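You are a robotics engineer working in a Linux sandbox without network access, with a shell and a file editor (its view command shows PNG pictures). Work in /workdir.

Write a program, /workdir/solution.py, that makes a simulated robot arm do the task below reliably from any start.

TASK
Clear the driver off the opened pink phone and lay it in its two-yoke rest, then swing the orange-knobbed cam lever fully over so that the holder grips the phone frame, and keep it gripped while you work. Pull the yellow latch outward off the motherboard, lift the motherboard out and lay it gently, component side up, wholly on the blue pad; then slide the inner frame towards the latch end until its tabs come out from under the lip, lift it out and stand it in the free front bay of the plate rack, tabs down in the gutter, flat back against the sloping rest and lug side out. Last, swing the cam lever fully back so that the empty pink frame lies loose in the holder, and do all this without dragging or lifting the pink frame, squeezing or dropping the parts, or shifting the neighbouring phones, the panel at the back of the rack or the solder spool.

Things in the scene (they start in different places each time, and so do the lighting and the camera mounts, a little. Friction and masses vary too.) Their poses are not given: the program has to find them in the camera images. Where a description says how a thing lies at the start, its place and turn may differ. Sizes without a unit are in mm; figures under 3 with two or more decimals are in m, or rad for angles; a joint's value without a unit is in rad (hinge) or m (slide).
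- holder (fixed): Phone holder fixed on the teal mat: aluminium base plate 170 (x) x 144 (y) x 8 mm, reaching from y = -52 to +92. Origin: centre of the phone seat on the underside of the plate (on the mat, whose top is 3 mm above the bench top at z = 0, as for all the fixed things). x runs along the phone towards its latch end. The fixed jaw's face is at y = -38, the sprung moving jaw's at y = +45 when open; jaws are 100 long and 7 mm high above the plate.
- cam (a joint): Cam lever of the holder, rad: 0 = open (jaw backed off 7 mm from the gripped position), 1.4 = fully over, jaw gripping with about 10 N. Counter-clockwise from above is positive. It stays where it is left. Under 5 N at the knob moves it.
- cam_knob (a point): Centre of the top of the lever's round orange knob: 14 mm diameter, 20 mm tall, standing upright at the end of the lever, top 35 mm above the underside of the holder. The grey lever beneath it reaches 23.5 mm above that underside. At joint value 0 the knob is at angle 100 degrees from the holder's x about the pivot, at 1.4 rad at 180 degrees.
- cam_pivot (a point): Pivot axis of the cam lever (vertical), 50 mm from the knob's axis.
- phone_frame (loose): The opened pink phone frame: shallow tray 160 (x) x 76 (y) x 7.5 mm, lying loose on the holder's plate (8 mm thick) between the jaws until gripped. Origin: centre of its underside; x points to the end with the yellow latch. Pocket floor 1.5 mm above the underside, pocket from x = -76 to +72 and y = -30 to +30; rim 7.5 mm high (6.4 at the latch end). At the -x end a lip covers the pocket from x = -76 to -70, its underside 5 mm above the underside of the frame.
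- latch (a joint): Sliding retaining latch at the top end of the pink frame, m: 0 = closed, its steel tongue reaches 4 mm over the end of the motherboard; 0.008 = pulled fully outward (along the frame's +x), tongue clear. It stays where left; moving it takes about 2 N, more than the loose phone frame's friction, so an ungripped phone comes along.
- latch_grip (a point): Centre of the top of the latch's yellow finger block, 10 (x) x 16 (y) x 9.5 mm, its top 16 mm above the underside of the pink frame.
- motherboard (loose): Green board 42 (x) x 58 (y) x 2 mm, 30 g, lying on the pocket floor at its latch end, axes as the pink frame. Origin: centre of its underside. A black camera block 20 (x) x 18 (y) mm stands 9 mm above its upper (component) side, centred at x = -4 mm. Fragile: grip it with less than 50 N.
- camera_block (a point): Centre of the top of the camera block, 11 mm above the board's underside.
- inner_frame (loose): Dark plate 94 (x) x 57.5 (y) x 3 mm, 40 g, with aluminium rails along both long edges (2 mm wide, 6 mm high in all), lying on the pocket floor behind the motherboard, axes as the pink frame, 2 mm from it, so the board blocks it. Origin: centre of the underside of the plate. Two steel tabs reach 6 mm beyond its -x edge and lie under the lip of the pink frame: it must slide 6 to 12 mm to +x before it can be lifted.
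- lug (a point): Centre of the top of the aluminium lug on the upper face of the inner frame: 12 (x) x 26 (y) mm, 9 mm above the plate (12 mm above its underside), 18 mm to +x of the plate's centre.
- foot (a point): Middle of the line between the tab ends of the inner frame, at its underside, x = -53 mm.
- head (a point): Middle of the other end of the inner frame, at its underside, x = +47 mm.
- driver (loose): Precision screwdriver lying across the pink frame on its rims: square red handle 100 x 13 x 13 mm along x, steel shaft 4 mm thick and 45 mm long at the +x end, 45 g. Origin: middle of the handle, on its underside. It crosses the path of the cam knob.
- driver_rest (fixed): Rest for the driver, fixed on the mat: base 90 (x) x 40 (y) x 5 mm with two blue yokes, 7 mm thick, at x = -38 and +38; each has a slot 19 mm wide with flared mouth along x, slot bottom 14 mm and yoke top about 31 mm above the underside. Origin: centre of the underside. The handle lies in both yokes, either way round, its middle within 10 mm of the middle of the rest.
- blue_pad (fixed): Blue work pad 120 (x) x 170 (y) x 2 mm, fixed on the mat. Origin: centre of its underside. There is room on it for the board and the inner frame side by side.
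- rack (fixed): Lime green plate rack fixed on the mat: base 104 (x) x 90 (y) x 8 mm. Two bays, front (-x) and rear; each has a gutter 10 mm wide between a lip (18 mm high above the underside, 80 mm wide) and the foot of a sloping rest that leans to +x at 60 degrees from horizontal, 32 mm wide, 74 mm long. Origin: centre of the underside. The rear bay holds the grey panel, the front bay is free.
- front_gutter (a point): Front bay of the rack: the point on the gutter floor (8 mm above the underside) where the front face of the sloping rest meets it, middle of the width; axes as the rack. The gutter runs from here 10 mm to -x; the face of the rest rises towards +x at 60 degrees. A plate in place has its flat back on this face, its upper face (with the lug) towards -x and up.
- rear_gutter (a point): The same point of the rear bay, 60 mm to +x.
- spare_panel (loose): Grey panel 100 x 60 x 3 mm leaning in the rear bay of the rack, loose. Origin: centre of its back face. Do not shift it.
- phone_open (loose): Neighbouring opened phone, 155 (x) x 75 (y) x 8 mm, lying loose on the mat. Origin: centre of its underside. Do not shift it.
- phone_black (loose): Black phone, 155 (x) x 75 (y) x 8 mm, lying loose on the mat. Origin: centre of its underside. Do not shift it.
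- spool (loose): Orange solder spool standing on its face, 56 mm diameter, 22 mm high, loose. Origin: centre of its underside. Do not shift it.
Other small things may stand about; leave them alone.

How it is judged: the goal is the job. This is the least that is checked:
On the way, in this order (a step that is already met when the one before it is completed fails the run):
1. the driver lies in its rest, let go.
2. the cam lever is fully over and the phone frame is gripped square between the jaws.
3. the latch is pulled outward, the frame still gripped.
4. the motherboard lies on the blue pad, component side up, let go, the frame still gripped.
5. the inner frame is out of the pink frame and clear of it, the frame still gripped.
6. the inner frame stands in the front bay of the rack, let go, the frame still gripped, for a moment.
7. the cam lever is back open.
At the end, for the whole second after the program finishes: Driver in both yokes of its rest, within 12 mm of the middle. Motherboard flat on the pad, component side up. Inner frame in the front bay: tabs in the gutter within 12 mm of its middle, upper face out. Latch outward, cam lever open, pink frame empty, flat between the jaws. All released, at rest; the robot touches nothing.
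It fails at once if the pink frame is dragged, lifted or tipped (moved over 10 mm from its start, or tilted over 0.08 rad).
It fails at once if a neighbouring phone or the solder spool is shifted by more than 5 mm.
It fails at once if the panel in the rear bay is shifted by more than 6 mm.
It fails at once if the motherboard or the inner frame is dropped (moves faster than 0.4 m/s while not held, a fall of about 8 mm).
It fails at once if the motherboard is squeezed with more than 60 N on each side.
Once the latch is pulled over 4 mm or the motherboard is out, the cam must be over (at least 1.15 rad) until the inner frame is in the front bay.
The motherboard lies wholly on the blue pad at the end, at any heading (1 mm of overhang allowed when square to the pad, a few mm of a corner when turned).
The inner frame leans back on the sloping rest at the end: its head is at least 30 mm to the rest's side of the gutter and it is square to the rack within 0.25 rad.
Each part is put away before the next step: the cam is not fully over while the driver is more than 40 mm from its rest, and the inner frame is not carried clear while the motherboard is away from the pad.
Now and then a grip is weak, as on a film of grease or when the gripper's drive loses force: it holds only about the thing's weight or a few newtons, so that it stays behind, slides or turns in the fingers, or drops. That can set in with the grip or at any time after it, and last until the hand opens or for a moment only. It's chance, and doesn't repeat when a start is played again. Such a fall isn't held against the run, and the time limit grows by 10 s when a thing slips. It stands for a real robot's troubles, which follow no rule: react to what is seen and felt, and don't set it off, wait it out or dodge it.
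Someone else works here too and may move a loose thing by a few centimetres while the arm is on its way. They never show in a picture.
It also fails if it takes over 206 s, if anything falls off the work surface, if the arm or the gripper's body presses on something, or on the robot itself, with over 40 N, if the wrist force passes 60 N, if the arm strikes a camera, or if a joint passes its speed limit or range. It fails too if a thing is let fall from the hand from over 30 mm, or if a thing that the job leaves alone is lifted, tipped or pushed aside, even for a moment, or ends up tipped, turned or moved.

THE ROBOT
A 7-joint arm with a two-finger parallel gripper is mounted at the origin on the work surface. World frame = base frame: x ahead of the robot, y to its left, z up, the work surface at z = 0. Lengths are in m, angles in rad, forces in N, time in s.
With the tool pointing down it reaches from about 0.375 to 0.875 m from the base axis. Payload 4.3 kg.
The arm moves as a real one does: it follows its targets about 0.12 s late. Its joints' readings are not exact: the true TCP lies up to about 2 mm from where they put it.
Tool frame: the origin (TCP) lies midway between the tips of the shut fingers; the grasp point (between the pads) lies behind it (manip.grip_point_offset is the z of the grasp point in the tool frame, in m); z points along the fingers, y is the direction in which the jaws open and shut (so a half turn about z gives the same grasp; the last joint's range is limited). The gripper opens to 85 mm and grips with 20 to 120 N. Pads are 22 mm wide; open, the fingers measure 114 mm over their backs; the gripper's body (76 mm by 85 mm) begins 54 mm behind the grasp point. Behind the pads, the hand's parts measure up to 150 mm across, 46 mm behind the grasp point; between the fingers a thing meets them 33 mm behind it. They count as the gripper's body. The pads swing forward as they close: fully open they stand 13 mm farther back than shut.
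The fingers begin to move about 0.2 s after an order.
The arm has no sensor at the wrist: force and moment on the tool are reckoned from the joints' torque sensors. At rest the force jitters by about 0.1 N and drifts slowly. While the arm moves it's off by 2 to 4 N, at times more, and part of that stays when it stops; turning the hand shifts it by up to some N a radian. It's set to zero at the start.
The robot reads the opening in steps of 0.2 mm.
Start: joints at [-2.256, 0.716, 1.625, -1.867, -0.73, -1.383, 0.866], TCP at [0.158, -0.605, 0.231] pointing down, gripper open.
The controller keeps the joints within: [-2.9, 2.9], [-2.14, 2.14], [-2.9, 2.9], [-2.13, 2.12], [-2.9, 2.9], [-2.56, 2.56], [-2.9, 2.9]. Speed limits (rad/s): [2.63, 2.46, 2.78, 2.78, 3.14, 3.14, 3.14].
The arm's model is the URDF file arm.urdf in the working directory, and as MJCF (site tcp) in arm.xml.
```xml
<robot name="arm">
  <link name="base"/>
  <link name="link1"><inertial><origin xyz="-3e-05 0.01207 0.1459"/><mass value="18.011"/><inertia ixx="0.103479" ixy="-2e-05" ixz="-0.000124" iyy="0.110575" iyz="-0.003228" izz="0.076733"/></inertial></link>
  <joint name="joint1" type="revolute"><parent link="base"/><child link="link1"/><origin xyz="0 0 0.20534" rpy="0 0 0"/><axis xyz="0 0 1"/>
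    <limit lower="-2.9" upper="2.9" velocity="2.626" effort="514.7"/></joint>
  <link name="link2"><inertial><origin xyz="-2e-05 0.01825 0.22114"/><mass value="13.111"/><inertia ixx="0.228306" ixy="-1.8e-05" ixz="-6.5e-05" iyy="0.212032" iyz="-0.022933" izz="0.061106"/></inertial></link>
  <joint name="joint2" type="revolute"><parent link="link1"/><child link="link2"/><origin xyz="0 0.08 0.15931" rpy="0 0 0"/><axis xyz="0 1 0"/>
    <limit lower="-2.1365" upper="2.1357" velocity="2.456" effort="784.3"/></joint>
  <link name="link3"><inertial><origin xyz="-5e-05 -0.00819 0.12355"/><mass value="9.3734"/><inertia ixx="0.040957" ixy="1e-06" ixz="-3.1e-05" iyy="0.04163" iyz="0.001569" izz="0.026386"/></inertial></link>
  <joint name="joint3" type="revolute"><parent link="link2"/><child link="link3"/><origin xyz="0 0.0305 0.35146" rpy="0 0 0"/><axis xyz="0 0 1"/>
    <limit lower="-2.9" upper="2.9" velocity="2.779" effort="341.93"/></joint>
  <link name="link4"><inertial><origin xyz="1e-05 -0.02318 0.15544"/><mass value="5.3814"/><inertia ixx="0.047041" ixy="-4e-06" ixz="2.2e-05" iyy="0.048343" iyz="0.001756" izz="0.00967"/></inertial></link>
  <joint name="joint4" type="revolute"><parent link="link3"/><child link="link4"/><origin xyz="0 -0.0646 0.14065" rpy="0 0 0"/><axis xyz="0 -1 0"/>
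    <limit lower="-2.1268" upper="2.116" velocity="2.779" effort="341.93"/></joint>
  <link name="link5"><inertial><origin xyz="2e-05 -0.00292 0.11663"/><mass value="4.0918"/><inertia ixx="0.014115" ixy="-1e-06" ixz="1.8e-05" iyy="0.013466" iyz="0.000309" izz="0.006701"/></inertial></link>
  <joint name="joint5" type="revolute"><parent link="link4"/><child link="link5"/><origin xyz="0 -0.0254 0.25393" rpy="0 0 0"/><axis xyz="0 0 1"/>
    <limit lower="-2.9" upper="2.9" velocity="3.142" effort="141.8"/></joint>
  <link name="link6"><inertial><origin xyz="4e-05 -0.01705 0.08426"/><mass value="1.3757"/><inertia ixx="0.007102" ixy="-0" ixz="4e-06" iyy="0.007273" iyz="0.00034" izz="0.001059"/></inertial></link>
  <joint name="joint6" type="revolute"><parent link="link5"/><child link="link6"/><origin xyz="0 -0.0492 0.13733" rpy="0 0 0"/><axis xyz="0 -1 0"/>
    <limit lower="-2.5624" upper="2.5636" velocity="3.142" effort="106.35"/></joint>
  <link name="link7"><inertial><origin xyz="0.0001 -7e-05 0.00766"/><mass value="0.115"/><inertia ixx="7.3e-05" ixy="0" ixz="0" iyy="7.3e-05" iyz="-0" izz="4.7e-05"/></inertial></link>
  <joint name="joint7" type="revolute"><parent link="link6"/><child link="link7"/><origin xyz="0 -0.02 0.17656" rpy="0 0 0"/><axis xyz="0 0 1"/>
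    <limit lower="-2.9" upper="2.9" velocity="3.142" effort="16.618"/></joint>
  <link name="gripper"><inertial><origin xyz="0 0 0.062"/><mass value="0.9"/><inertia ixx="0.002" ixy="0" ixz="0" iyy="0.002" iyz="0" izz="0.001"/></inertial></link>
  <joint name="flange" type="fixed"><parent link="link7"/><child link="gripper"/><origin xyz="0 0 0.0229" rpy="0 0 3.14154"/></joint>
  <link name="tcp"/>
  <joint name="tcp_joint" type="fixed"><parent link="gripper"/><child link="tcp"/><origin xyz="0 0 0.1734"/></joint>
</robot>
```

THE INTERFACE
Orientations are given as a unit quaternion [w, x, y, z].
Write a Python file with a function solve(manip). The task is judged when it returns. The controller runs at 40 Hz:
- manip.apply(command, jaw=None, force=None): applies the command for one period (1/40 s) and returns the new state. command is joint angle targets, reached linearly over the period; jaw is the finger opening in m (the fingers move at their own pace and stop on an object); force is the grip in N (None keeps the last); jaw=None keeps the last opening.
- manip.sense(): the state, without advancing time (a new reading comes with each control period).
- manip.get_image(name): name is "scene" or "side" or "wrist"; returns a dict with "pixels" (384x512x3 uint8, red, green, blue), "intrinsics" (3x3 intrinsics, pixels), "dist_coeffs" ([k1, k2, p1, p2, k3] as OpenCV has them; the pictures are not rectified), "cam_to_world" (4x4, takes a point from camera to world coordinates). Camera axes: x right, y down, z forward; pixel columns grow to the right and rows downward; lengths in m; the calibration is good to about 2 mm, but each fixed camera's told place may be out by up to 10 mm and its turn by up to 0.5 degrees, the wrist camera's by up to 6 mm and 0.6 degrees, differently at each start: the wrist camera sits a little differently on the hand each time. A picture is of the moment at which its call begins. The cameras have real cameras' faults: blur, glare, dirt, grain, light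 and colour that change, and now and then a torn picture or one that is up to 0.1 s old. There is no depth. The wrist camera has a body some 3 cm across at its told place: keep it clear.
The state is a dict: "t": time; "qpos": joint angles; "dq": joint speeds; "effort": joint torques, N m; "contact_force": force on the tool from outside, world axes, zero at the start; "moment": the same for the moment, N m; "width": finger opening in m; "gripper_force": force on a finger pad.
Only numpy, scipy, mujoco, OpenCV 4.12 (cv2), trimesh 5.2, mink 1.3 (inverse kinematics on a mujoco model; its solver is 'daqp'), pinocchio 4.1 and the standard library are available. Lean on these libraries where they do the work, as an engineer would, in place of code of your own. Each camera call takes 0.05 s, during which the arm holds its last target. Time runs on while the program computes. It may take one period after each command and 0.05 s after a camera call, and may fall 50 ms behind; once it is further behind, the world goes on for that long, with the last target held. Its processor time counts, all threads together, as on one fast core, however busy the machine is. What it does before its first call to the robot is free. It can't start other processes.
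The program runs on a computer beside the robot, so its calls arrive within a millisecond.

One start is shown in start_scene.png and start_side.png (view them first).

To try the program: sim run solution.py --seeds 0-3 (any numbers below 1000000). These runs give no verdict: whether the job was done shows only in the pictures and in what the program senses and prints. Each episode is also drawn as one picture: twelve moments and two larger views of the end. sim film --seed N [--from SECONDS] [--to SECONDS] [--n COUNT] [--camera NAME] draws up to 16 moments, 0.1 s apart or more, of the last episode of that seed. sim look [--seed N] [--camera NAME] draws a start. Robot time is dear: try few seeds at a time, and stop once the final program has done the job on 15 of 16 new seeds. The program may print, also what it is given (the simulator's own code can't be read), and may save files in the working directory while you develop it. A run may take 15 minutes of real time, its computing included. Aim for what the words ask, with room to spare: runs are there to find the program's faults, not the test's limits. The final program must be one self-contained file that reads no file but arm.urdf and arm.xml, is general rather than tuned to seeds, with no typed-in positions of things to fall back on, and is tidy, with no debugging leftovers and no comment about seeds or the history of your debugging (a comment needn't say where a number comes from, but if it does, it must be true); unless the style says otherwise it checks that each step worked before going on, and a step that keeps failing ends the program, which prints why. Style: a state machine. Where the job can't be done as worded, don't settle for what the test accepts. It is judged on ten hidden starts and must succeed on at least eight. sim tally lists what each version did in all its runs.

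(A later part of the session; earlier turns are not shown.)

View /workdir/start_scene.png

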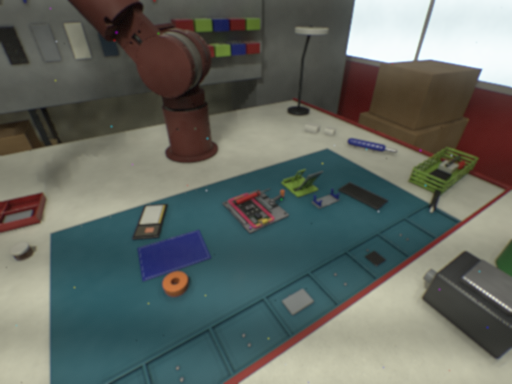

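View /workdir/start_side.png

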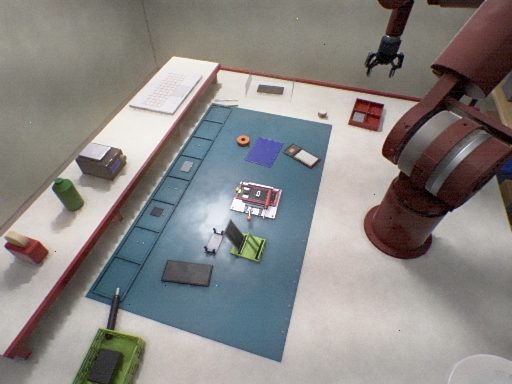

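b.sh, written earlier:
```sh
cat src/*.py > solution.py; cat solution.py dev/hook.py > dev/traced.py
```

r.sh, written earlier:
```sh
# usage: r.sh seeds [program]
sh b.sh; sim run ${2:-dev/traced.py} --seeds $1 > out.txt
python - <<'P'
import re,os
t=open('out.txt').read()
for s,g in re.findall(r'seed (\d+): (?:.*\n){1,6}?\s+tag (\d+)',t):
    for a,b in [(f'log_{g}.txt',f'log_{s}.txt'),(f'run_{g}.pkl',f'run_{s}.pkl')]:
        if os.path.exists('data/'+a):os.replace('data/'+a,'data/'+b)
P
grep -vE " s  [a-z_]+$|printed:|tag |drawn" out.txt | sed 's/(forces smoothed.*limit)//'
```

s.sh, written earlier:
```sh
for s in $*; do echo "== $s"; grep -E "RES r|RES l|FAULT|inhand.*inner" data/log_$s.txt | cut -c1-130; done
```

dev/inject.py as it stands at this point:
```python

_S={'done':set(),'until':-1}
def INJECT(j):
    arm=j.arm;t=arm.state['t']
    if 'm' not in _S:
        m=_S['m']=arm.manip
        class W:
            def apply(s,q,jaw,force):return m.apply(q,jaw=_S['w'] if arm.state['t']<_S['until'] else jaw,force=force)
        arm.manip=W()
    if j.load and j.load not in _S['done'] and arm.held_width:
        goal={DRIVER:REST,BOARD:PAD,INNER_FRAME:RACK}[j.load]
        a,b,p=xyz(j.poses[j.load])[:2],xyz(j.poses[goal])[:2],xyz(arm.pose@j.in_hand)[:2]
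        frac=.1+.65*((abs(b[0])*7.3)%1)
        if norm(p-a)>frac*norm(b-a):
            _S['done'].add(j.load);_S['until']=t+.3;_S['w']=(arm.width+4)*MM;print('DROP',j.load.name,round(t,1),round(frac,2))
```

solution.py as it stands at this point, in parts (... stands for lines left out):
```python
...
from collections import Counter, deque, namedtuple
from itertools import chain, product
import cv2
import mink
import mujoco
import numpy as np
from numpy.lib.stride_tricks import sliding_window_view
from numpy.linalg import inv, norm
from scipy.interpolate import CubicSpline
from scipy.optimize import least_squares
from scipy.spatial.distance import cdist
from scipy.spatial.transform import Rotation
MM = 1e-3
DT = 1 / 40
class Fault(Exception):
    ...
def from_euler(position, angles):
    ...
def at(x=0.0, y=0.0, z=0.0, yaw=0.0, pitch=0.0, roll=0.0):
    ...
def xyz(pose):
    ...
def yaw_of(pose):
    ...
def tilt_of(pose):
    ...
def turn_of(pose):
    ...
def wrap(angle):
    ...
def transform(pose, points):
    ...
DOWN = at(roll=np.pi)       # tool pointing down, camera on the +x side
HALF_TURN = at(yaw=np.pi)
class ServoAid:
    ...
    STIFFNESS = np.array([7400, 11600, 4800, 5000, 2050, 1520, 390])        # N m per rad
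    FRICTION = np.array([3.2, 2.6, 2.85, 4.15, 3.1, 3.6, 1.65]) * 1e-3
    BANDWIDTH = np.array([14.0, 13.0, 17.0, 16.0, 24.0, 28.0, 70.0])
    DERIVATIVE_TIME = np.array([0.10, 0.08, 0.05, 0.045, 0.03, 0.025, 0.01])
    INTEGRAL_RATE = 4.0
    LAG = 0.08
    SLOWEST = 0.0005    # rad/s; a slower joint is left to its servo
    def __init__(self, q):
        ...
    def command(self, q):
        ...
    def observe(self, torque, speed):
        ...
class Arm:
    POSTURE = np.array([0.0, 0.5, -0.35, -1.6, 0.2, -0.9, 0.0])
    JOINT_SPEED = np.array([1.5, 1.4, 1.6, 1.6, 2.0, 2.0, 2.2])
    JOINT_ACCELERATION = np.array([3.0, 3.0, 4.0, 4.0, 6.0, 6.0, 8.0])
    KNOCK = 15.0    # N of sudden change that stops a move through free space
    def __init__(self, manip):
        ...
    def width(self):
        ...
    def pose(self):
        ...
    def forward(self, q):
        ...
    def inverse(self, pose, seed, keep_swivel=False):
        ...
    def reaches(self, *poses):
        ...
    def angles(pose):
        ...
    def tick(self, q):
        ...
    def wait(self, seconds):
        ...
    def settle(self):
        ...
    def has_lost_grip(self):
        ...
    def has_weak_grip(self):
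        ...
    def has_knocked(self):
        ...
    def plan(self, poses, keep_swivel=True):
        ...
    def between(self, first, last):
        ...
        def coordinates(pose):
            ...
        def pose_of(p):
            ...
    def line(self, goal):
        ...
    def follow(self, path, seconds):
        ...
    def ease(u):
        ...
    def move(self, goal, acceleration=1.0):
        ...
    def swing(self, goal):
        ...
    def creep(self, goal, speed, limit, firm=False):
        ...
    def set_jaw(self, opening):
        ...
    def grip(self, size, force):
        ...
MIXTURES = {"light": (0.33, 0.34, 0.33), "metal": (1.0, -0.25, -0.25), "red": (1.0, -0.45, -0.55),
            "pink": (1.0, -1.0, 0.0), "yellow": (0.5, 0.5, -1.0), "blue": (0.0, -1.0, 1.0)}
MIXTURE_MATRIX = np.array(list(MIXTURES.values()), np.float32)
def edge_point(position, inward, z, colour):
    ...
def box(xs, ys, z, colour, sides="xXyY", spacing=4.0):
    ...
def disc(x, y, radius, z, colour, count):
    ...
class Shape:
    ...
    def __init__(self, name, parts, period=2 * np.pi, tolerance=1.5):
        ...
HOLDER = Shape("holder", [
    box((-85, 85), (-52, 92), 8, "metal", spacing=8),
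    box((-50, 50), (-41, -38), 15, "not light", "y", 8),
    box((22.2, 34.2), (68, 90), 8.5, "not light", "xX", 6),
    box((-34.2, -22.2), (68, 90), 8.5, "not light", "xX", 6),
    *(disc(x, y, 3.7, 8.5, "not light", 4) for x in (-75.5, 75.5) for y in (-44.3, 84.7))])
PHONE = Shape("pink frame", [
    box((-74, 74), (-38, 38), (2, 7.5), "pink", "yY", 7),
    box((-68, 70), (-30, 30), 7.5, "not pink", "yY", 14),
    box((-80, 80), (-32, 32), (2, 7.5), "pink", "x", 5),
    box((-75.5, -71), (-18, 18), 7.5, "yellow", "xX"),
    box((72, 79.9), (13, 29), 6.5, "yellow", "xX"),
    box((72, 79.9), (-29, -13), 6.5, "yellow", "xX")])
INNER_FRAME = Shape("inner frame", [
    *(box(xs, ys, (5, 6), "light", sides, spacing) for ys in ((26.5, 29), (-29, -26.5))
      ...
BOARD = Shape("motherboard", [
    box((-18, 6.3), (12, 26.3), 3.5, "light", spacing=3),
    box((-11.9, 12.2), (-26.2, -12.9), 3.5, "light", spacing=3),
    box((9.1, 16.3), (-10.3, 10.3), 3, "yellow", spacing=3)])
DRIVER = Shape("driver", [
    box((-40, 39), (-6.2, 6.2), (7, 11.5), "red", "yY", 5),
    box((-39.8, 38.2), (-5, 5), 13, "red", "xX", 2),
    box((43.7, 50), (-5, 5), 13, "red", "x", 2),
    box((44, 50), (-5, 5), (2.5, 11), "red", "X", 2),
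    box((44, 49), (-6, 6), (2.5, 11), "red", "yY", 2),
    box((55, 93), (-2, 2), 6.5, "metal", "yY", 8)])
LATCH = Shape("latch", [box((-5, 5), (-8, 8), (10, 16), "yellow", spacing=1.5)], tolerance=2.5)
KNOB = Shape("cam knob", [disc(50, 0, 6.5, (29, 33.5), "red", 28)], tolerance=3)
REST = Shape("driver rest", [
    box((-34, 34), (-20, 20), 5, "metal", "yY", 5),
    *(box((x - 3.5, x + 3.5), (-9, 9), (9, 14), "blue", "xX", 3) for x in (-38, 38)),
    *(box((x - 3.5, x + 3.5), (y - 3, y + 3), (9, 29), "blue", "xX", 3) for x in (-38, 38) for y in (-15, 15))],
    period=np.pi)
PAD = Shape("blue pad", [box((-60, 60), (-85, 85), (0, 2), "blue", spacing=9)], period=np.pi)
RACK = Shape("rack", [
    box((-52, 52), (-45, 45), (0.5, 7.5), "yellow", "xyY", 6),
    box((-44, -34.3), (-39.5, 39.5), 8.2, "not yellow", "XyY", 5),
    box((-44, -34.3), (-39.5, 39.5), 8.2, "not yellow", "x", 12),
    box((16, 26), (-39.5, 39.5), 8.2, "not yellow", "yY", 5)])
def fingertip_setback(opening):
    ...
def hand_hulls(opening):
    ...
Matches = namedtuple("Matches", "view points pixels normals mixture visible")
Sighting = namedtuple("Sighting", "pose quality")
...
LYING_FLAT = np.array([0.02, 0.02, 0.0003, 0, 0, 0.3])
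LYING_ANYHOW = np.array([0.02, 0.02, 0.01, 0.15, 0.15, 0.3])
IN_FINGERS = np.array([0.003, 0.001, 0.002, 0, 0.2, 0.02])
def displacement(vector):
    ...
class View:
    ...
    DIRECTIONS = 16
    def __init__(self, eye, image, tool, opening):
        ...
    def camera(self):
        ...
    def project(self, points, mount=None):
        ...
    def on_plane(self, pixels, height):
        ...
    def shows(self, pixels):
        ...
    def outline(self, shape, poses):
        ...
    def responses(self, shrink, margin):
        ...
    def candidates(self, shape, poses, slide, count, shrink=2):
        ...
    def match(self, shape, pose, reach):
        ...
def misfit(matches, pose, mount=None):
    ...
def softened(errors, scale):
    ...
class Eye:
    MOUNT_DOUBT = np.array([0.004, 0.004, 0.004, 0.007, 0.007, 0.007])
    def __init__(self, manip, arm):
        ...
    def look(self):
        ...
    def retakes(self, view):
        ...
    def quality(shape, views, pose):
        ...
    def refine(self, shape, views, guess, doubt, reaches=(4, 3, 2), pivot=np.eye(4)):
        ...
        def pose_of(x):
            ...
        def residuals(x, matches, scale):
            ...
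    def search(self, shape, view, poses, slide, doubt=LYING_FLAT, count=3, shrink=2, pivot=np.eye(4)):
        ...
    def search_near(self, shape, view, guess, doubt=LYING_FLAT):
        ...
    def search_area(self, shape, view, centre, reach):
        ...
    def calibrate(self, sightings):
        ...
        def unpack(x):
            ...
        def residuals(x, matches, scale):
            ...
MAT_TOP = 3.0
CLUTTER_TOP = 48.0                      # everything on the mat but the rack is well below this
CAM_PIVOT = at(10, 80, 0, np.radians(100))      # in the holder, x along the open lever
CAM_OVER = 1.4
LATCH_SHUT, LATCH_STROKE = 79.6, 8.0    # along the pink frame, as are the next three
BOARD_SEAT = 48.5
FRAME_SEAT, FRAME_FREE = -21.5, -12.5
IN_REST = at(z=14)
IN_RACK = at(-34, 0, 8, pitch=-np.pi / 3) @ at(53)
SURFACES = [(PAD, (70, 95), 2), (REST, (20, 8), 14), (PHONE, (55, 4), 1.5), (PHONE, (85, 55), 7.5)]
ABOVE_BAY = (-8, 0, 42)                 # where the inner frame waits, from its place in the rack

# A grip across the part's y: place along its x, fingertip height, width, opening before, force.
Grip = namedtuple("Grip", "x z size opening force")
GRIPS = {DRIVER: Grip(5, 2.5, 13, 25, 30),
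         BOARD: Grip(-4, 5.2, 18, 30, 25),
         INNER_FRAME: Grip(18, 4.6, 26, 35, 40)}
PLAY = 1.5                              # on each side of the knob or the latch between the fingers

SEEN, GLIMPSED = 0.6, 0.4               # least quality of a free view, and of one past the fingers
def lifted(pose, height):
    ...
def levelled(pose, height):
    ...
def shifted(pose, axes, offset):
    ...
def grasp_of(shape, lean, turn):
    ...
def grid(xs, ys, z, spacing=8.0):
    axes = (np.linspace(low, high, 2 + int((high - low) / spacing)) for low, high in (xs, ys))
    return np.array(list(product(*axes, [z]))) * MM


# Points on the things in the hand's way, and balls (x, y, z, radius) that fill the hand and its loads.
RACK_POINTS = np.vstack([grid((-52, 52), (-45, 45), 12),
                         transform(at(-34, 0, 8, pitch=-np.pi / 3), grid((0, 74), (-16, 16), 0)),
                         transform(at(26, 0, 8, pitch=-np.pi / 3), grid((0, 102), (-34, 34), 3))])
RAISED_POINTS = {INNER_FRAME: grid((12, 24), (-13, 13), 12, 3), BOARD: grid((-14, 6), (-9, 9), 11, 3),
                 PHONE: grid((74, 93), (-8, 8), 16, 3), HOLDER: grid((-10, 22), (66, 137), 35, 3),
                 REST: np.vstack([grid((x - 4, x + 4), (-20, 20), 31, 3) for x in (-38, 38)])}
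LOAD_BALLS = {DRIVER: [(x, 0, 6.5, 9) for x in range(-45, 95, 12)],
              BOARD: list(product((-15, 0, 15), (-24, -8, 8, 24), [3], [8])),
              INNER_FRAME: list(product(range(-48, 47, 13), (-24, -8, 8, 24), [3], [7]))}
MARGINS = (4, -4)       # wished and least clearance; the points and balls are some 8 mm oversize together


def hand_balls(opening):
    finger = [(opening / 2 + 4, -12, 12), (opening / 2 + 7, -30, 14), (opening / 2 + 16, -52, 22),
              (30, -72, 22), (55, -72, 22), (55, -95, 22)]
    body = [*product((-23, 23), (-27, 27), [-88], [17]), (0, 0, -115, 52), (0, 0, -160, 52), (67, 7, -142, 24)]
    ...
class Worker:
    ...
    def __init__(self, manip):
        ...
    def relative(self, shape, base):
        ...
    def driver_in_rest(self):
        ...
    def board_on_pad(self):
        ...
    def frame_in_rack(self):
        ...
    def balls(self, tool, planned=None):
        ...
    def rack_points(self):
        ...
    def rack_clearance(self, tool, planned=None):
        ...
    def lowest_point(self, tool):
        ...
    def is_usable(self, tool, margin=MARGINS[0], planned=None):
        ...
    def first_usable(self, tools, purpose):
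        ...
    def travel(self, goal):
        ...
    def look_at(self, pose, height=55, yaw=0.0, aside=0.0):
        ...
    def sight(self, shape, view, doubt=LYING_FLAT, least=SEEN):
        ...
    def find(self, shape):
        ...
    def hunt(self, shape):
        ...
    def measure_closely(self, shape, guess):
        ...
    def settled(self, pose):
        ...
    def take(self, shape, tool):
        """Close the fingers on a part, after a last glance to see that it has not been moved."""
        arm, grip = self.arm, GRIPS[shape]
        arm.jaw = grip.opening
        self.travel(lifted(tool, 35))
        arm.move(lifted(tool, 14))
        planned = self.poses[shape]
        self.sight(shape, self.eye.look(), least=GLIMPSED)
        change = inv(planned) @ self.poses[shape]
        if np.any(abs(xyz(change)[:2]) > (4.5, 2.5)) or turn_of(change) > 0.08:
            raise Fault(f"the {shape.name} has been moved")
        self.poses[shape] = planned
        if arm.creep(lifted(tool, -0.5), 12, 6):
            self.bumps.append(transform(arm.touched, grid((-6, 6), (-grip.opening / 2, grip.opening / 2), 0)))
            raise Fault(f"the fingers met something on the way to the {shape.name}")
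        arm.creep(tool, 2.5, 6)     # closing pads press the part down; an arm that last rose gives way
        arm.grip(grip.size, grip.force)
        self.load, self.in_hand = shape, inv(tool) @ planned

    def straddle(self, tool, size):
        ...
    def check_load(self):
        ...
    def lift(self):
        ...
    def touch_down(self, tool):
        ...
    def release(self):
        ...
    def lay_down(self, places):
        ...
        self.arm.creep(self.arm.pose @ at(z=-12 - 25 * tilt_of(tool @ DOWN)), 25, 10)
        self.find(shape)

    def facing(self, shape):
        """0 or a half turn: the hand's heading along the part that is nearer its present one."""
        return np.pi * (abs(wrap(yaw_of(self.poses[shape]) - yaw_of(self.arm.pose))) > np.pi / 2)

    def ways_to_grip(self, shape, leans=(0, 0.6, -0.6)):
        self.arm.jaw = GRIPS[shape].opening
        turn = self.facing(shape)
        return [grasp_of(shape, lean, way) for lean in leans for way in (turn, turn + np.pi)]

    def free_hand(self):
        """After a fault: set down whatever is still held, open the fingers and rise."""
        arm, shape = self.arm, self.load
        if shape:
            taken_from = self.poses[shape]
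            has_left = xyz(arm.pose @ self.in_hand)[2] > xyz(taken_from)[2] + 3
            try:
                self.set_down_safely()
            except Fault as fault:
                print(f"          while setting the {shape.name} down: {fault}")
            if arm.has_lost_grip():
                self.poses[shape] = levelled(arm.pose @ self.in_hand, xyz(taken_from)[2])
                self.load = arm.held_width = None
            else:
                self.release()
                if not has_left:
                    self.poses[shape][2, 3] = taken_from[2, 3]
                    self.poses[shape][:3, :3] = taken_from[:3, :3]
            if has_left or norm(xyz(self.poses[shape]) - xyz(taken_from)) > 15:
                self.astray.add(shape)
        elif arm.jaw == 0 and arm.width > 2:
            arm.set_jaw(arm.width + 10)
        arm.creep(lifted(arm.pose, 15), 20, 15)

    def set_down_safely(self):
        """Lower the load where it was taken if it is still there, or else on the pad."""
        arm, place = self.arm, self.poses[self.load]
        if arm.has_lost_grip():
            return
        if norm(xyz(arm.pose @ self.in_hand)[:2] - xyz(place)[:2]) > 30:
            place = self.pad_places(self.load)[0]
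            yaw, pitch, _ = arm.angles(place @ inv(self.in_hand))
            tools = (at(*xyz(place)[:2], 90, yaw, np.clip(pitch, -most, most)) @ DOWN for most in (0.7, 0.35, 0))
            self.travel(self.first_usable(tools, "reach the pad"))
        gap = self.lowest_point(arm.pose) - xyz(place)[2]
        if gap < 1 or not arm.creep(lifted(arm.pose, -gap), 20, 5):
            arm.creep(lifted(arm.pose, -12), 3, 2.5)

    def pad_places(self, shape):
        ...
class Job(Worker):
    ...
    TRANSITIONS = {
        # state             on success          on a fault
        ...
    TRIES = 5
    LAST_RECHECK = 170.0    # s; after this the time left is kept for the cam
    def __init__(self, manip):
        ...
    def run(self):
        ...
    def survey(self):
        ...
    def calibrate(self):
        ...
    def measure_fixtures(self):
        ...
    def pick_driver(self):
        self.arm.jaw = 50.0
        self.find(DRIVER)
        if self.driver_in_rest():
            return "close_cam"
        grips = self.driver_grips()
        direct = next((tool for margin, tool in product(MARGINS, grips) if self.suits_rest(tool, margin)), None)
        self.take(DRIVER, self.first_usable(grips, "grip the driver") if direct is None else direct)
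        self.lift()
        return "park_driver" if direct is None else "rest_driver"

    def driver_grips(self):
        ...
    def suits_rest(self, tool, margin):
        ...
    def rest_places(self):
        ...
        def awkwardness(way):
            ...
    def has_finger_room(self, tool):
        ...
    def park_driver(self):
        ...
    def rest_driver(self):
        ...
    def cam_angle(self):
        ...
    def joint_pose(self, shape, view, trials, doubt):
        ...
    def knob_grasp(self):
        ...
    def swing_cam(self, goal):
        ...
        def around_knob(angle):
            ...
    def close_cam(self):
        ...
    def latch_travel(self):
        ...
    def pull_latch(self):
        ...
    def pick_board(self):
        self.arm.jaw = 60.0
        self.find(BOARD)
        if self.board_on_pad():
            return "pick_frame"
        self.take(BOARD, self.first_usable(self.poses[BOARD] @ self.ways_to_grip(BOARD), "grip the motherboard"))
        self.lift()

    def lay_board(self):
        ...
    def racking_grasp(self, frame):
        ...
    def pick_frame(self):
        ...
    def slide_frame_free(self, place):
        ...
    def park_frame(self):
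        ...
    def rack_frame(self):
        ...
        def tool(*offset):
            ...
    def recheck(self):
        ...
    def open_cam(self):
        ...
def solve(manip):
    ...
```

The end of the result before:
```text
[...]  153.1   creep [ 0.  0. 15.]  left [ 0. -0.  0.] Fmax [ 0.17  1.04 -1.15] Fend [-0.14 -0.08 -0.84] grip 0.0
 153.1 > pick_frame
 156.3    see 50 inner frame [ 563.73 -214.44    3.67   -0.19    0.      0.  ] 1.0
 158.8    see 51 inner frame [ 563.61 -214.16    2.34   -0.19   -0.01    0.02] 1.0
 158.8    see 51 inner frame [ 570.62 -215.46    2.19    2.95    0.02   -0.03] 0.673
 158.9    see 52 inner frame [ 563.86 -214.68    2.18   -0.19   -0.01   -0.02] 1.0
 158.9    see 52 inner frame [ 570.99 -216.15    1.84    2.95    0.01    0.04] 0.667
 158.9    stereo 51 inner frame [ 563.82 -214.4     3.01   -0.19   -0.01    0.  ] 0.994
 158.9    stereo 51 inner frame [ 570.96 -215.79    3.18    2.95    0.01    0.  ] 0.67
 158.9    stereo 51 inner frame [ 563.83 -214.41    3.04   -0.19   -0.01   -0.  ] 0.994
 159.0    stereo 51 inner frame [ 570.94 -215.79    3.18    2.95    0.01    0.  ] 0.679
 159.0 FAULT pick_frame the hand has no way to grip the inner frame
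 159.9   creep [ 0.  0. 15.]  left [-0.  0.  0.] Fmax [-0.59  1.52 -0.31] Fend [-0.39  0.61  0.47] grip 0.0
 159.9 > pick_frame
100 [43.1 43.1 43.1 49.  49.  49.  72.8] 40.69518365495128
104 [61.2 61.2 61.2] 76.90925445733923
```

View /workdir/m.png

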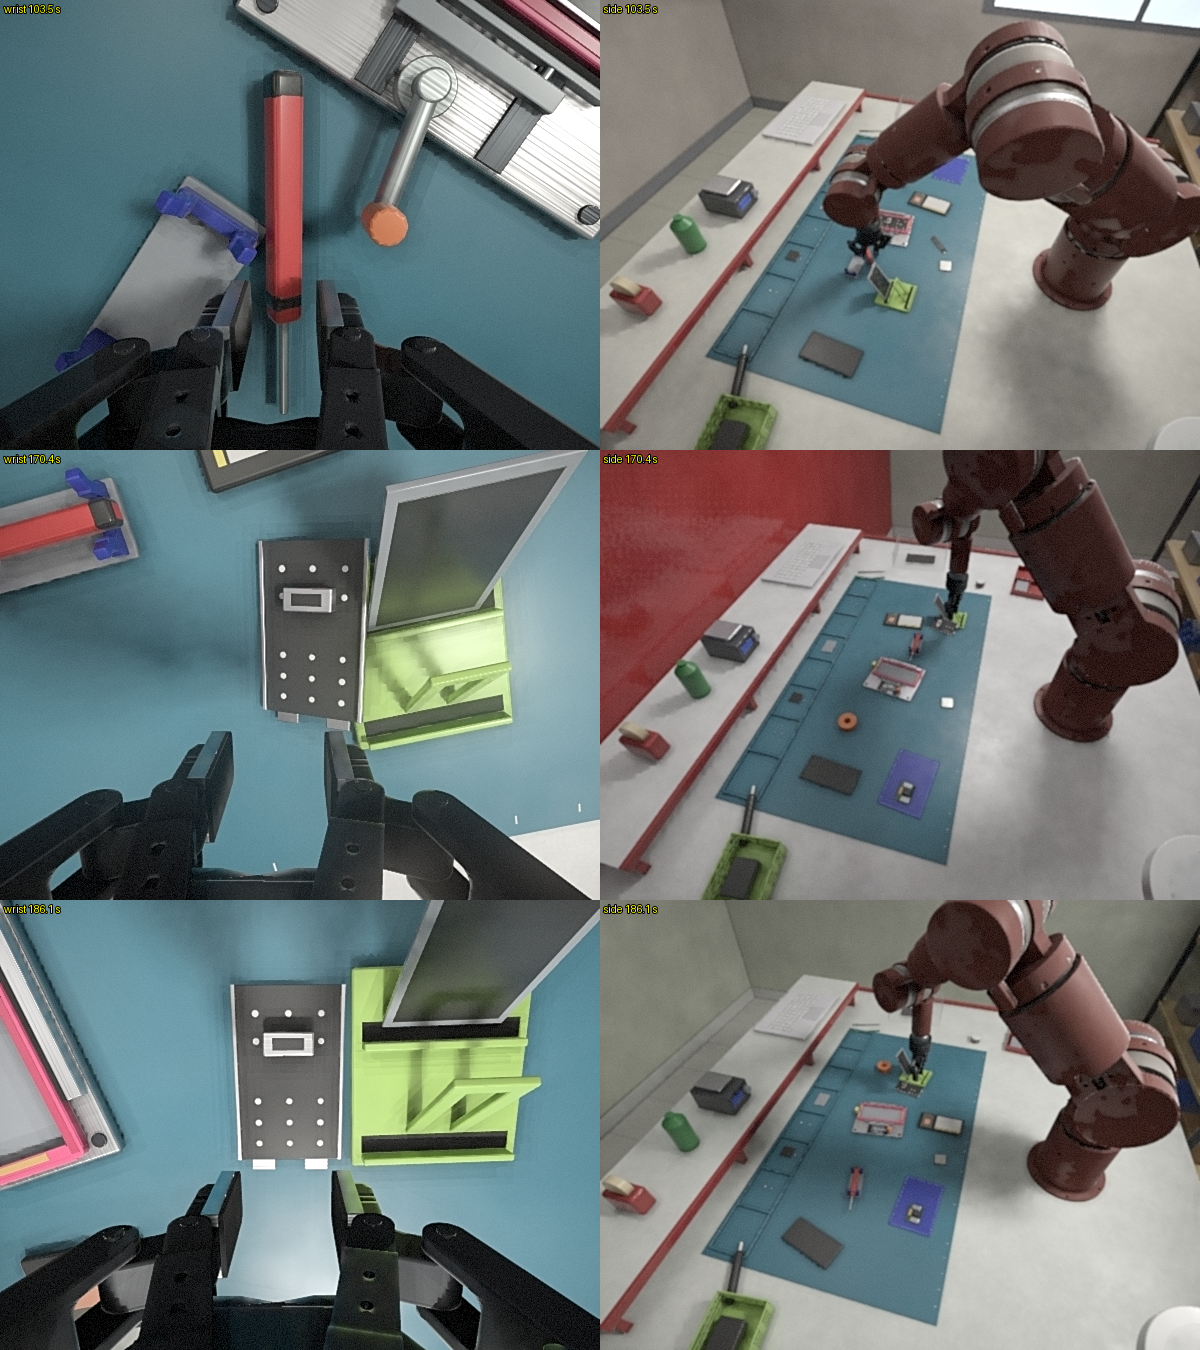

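```bash
cd /workdir; python - <<'P'
exec(open('dev/ed.py').read())
between(J,"# A grip across the part","PLAY =",'''# Where a part is gripped: place along its x, fingertip height, size there (x, y), opening before, force.
Grip = namedtuple("Grip", "x z size opening force")
GRIPS = {DRIVER: Grip(5, 2.5, (100, 13), 25, 30),
         BOARD: Grip(-4, 5.2, (20, 18), 30, 25),
         INNER_FRAME: Grip(18, 4.6, (12, 26), 35, 40)}
''')
between(J,"    def ways_to_grip(","    def free_hand(",'''    def ways_to_grip(self, shape):
        """Grasps, best first: upright across the part, upright along it if it fits, then leaning."""
        grip, facing = GRIPS[shape], self.facing(shape)
        ways = [(0, 0), (0, np.pi / 2), (0.6, 0), (-0.6, 0)]
        return [grasp_of(shape, lean, facing + turn + flip) for lean, turn in ways for flip in (0, np.pi)
                if not turn or grip.size[0] < grip.opening]

''')
edit(J,('''        arm.grip(grip.size, grip.force)
        self.load, self.in_hand = shape, inv(tool) @ planned
''','''        in_hand = inv(tool) @ planned
        arm.grip(grip.size[abs(in_hand[1, :2]).argmax()], grip.force)
        self.load, self.in_hand = shape, in_hand
'''),
('lifted(tool, -0.5), 12, 6','lifted(tool, -0.5), 10, 6'),
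('''        if gap < 1 or not arm.creep(lifted(arm.pose, -gap), 20, 5):
            arm.creep(lifted(arm.pose, -12), 3, 2.5)
''','''        near, beyond = lifted(arm.pose, 15 - gap), lifted(arm.pose, -12 - gap)
        if gap < 16 or not arm.creep(near, 10, 5):
            arm.creep(beyond, 4.5, 3)
'''),
('''        grips = self.driver_grips()
''','''        self.arm.jaw = GRIPS[DRIVER].opening
        grips = self.driver_grips()
'''),
('''        self.take(BOARD, self''','''        self.arm.jaw = GRIPS[BOARD].opening
        self.take(BOARD, self'''),
)
P
sh b.sh; sed 's/if j.load and/if j.load is INNER_FRAME and/; s/frac=.*/frac=.7 if xyz(j.poses[RACK])[1]<-320 else .42/' dev/inject.py | cat dev/traced.py - > dev/drops.py; sh r.sh 104,107 dev/drops.py;  grep drawn out.txt; sh s.sh 104 107; awk 'length>120' solution.py; python -m pyflakes solution.py; python - <<'P'
import re,collections
s=open('solution.py').read();c=collections.Counter(re.findall(r'\w+',s))
print([n for n in set(re.findall(r'def (\w+)|^\s*([A-Z_]{3,})\b|import (\w+)',s,re.M)) for n in n if n and c[n]<2])
P
```

```text
seed 104: ran (163.54 s, 4.09 s of it while the program computed)
  peaks : {'wrist_N': 15.22, 'joint_speed': 0.69}
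    DROP inner frame 92.0 0.7
      92.7 s  rack_frame failed: the part slipped out of the fingers
    The job is done.
seed 107: ran (154.55 s, 3.62 s of it while the program computed)
  peaks : {'wrist_N': 15.94, 'joint_speed': 0.69}
    DROP inner frame 92.6 0.42
      93.3 s  rack_frame failed: the part slipped out of the fingers
    The job is done.
2 run
seed 104 drawn, picture: /workdir/pics/film_60_104.png
seed 107 drawn, picture: /workdir/pics/film_60_107.png
== 104
  39.5 RES rest_driver [ 0.29 -0.17  0.04 -0.    0.    0.  ]
  79.3 RES lay_board [ -0.31 -34.26   1.99  -3.14   0.     0.  ]
  88.5    inhand 26 inner frame [0.3  0.06 1.44 0.   0.01 0.  ] 0.655
  89.8    inhand 27 inner frame [ 1.13  0.1   0.76  0.01 -0.03  0.01] 0.689
  92.7 FAULT rack_frame the part slipped out of the fingers
 109.1    inhand 34 inner frame [-0.17 -0.57 -0.75  0.    0.   -0.  ] 0.834
 114.1    inhand 35 inner frame [-0.1  -0.64 -0.88  0.    0.   -0.01] 0.842
 130.2    inhand 39 inner frame [ 0.26  0.02  0.41  0.   -0.    0.  ] 0.761
 133.9    inhand 40 inner frame [ 0.71 -0.01  0.33  0.   -0.01  0.  ] 0.829
 142.5 RES rack_frame [ 1.72 -0.22  0.4   0.   -0.01  0.  ]
== 107
  40.4 RES rest_driver [-0.72  0.22  0.01 -0.    0.    0.  ]
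  80.4 RES lay_board [ -0.46 -33.86   1.99  -3.14   0.     0.  ]
  89.7    inhand 26 inner frame [-0.79  0.11  0.74  0.    0.    0.  ] 0.694
  91.1    inhand 27 inner frame [-0.87  0.07  0.89  0.    0.01  0.  ] 0.754
  93.3 FAULT rack_frame the part slipped out of the fingers
 106.3    inhand 33 inner frame [-0.21 -0.48 -0.66  0.    0.   -0.02] 0.865
 110.3    inhand 34 inner frame [-0.06 -0.43 -0.65  0.    0.   -0.01] 0.837
 123.5    inhand 38 inner frame [ 0.43 -0.1  -0.28  0.01 -0.03  0.  ] 0.823
 127.0    inhand 39 inner frame [ 1.1   0.04  0.42  0.01 -0.01  0.01] 0.754
 135.6 RES rack_frame [ 3.34 -0.79  1.31  0.01 -0.01  0.  ]
['solve']
```

```bash
cd /workdir; ls dev; grep -l least_squares dev/*.py; sed -i 's/the points and balls are some 8 mm oversize together/the points and balls are a little oversize/' src/3_job.py; sh b.sh; md5sum solution.py; sim run solution.py --seeds 1000-1007 > final_a.txt; grep -vE " s  [a-z_]+$|printed:" final_a.txt | sed 's/(forces smoothed.*limit)//'
```

```text
a.py
arm_old.py
drops.py
dry.py
ed.py
fit.py
fit2.py
g.py
hook.py
inject.py
kin.py
lay.py
lay2.py
o.py
o1.py
o2.py
off.py
p0.py
p1.py
p2.py
p3.py
p4.py
r.py
r0.py
show.py
stats.py
t258.py
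t3.py
t4.py
t5.py
tk.py
traced.py
v0.py
z.py
dev/arm_old.py
dev/drops.py
dev/o.py
dev/o2.py
dev/p3.py
dev/p4.py
dev/r.py
dev/r0.py
dev/traced.py
dev/v0.py
39d32bfc6b05647fdb6470fac5135d37  solution.py
seed 1000: ran (127.11 s, 2.13 s of it while the program computed)
  peaks : {'wrist_N': 16.24, 'joint_speed': 0.68}
    The job is done.
seed 1001: ran (126.14 s, 2.37 s of it while the program computed)
  peaks : {'wrist_N': 14.99, 'joint_speed': 0.69}
    The job is done.
seed 1002: ran (132.49 s, 2.39 s of it while the program computed)
  peaks : {'wrist_N': 12.83, 'joint_speed': 0.69}
      29.5 s  pick_driver failed: the grip has gone weak
    The job is done.
seed 1003: ran (126.3 s, 2.35 s of it while the program computed)
  peaks : {'wrist_N': 17.01, 'joint_speed': 0.69}
    The job is done.
seed 1004: ran (122.49 s, 2.24 s of it while the program computed)
  peaks : {'wrist_N': 16.92, 'joint_speed': 0.69}
    The job is done.
seed 1005: ran (123.25 s, 2.27 s of it while the program computed)
  peaks : {'wrist_N': 14.44, 'joint_speed': 0.69}
    The job is done.
seed 1006: ran (123.75 s, 2.23 s of it while the program computed)
  peaks : {'wrist_N': 12.86, 'joint_speed': 0.69}
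    The job is done.
seed 1007: ran (137.19 s, 2.27 s of it while the program computed)
  peaks : {'wrist_N': 13.6, 'joint_speed': 0.69}
      89.6 s  pick_frame failed: the grip has gone weak
    The job is done.
seed 1000 drawn, picture: /workdir/pics/film_68_1000.png
seed 1001 drawn, picture: /workdir/pics/film_68_1001.png
seed 1002 drawn, picture: /workdir/pics/film_68_1002.png
seed 1003 drawn, picture: /workdir/pics/film_68_1003.png
seed 1004 drawn, picture: /workdir/pics/film_68_1004.png
seed 1005 drawn, picture: /workdir/pics/film_68_1005.png
seed 1006 drawn, picture: /workdir/pics/film_68_1006.png
seed 1007 drawn, picture: /workdir/pics/film_68_1007.png
8 run
```

```bash
cd /workdir; head -c 900 dev/p4.py; sim film --seed 1000 --n 2 --camera side; sim film --seed 1000 --n 2 --camera scene; python -c "
import cv2,glob
for f in glob.glob('pics/part_*_1000.png'):print(f,cv2.imread(f).shape)"
```

```text
"""Phone teardown with a 7-joint arm, written as a state machine.

Arm   moves the tool along straight lines and arcs and feels for contact.
Eye   finds things by fitting models of their edges to the wrist camera's pictures.
Job   is the state machine: every state acts, checks the result and names the next state.

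Poses are 4x4 matrices in metres. The sizes of things are written in millimetres.
"""
from collections import Counter, deque, namedtuple
from itertools import product

import cv2
import mink
import mujoco
import numpy as np
from numpy.lib.stride_tricks import sliding_window_view
from numpy.linalg import inv, norm
from scipy.interpolate import CubicSpline
from scipy.optimize import least_squares
from scipy.spatial.distance import cdist
from scipy.spatial.transform import Rotation

MM = 1e-3
DT = 1 / 40


class Fault(Exception):
    """A step did not work; the message says why.""picture: /workdir/pics/part_1_1000.png
picture: /workdir/pics/part_2_1000.png
pics/part_2_1000.png (450, 1200, 3)
pics/part_1_1000.png (450, 1200, 3)
```

```bash
cd /workdir; head -c 700 dev/fit2.py; cat > dev/ends.py <<'P'
import sys,subprocess,cv2,numpy as np
rows=[]
for s in sys.argv[1:]:
    f=subprocess.check_output(f'sim film --seed {s} --n 2 --camera side',shell=True,text=True).split()[-1];im=cv2.imread(f)
    a,b=(cv2.resize(im[130:410,o+170:o+400],None,fx=2,fy=2,interpolation=cv2.INTER_CUBIC) for o in (0,600))
    cv2.putText(a,s,(5,25),0,.8,(0,255,255),2);rows.append(np.hstack([a,b]))
for k in range(0,len(rows),4):cv2.imwrite(f'e{k//4}.png',np.vstack([np.hstack(rows[k:k+2]),np.hstack(rows[k+2:k+4])]))
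P
python dev/ends.py $(seq 1000 1007)
```

View /workdir/e0.png

View /workdir/e1.png

```text
import sys,re
s=open('dev/fit.py').read()
s=s.replace("'data/sysid.pkl'",repr(sys.argv[1]));s=re.sub(r'i0=.*','i0=0',s);s=re.sub(r'i1=.*','i1=None',s)
s=s.replace("lo=np.array([0,.005,8,.3,.3,.05e-3,0,0,-1,1]);hi=np.array([.13,.13,80,2,15,8e-3,.08,1,1,1.6])","lo=np.array([0,.005,8,.2,3,.05e-3,0,.5,-1,1]);hi=np.array([.13,.13,80,2,5,8e-3,.02,1,1,1.6])").replace("'data/servo.npy'",repr(sys.argv[1]+'.npy'))
exec(s)
```

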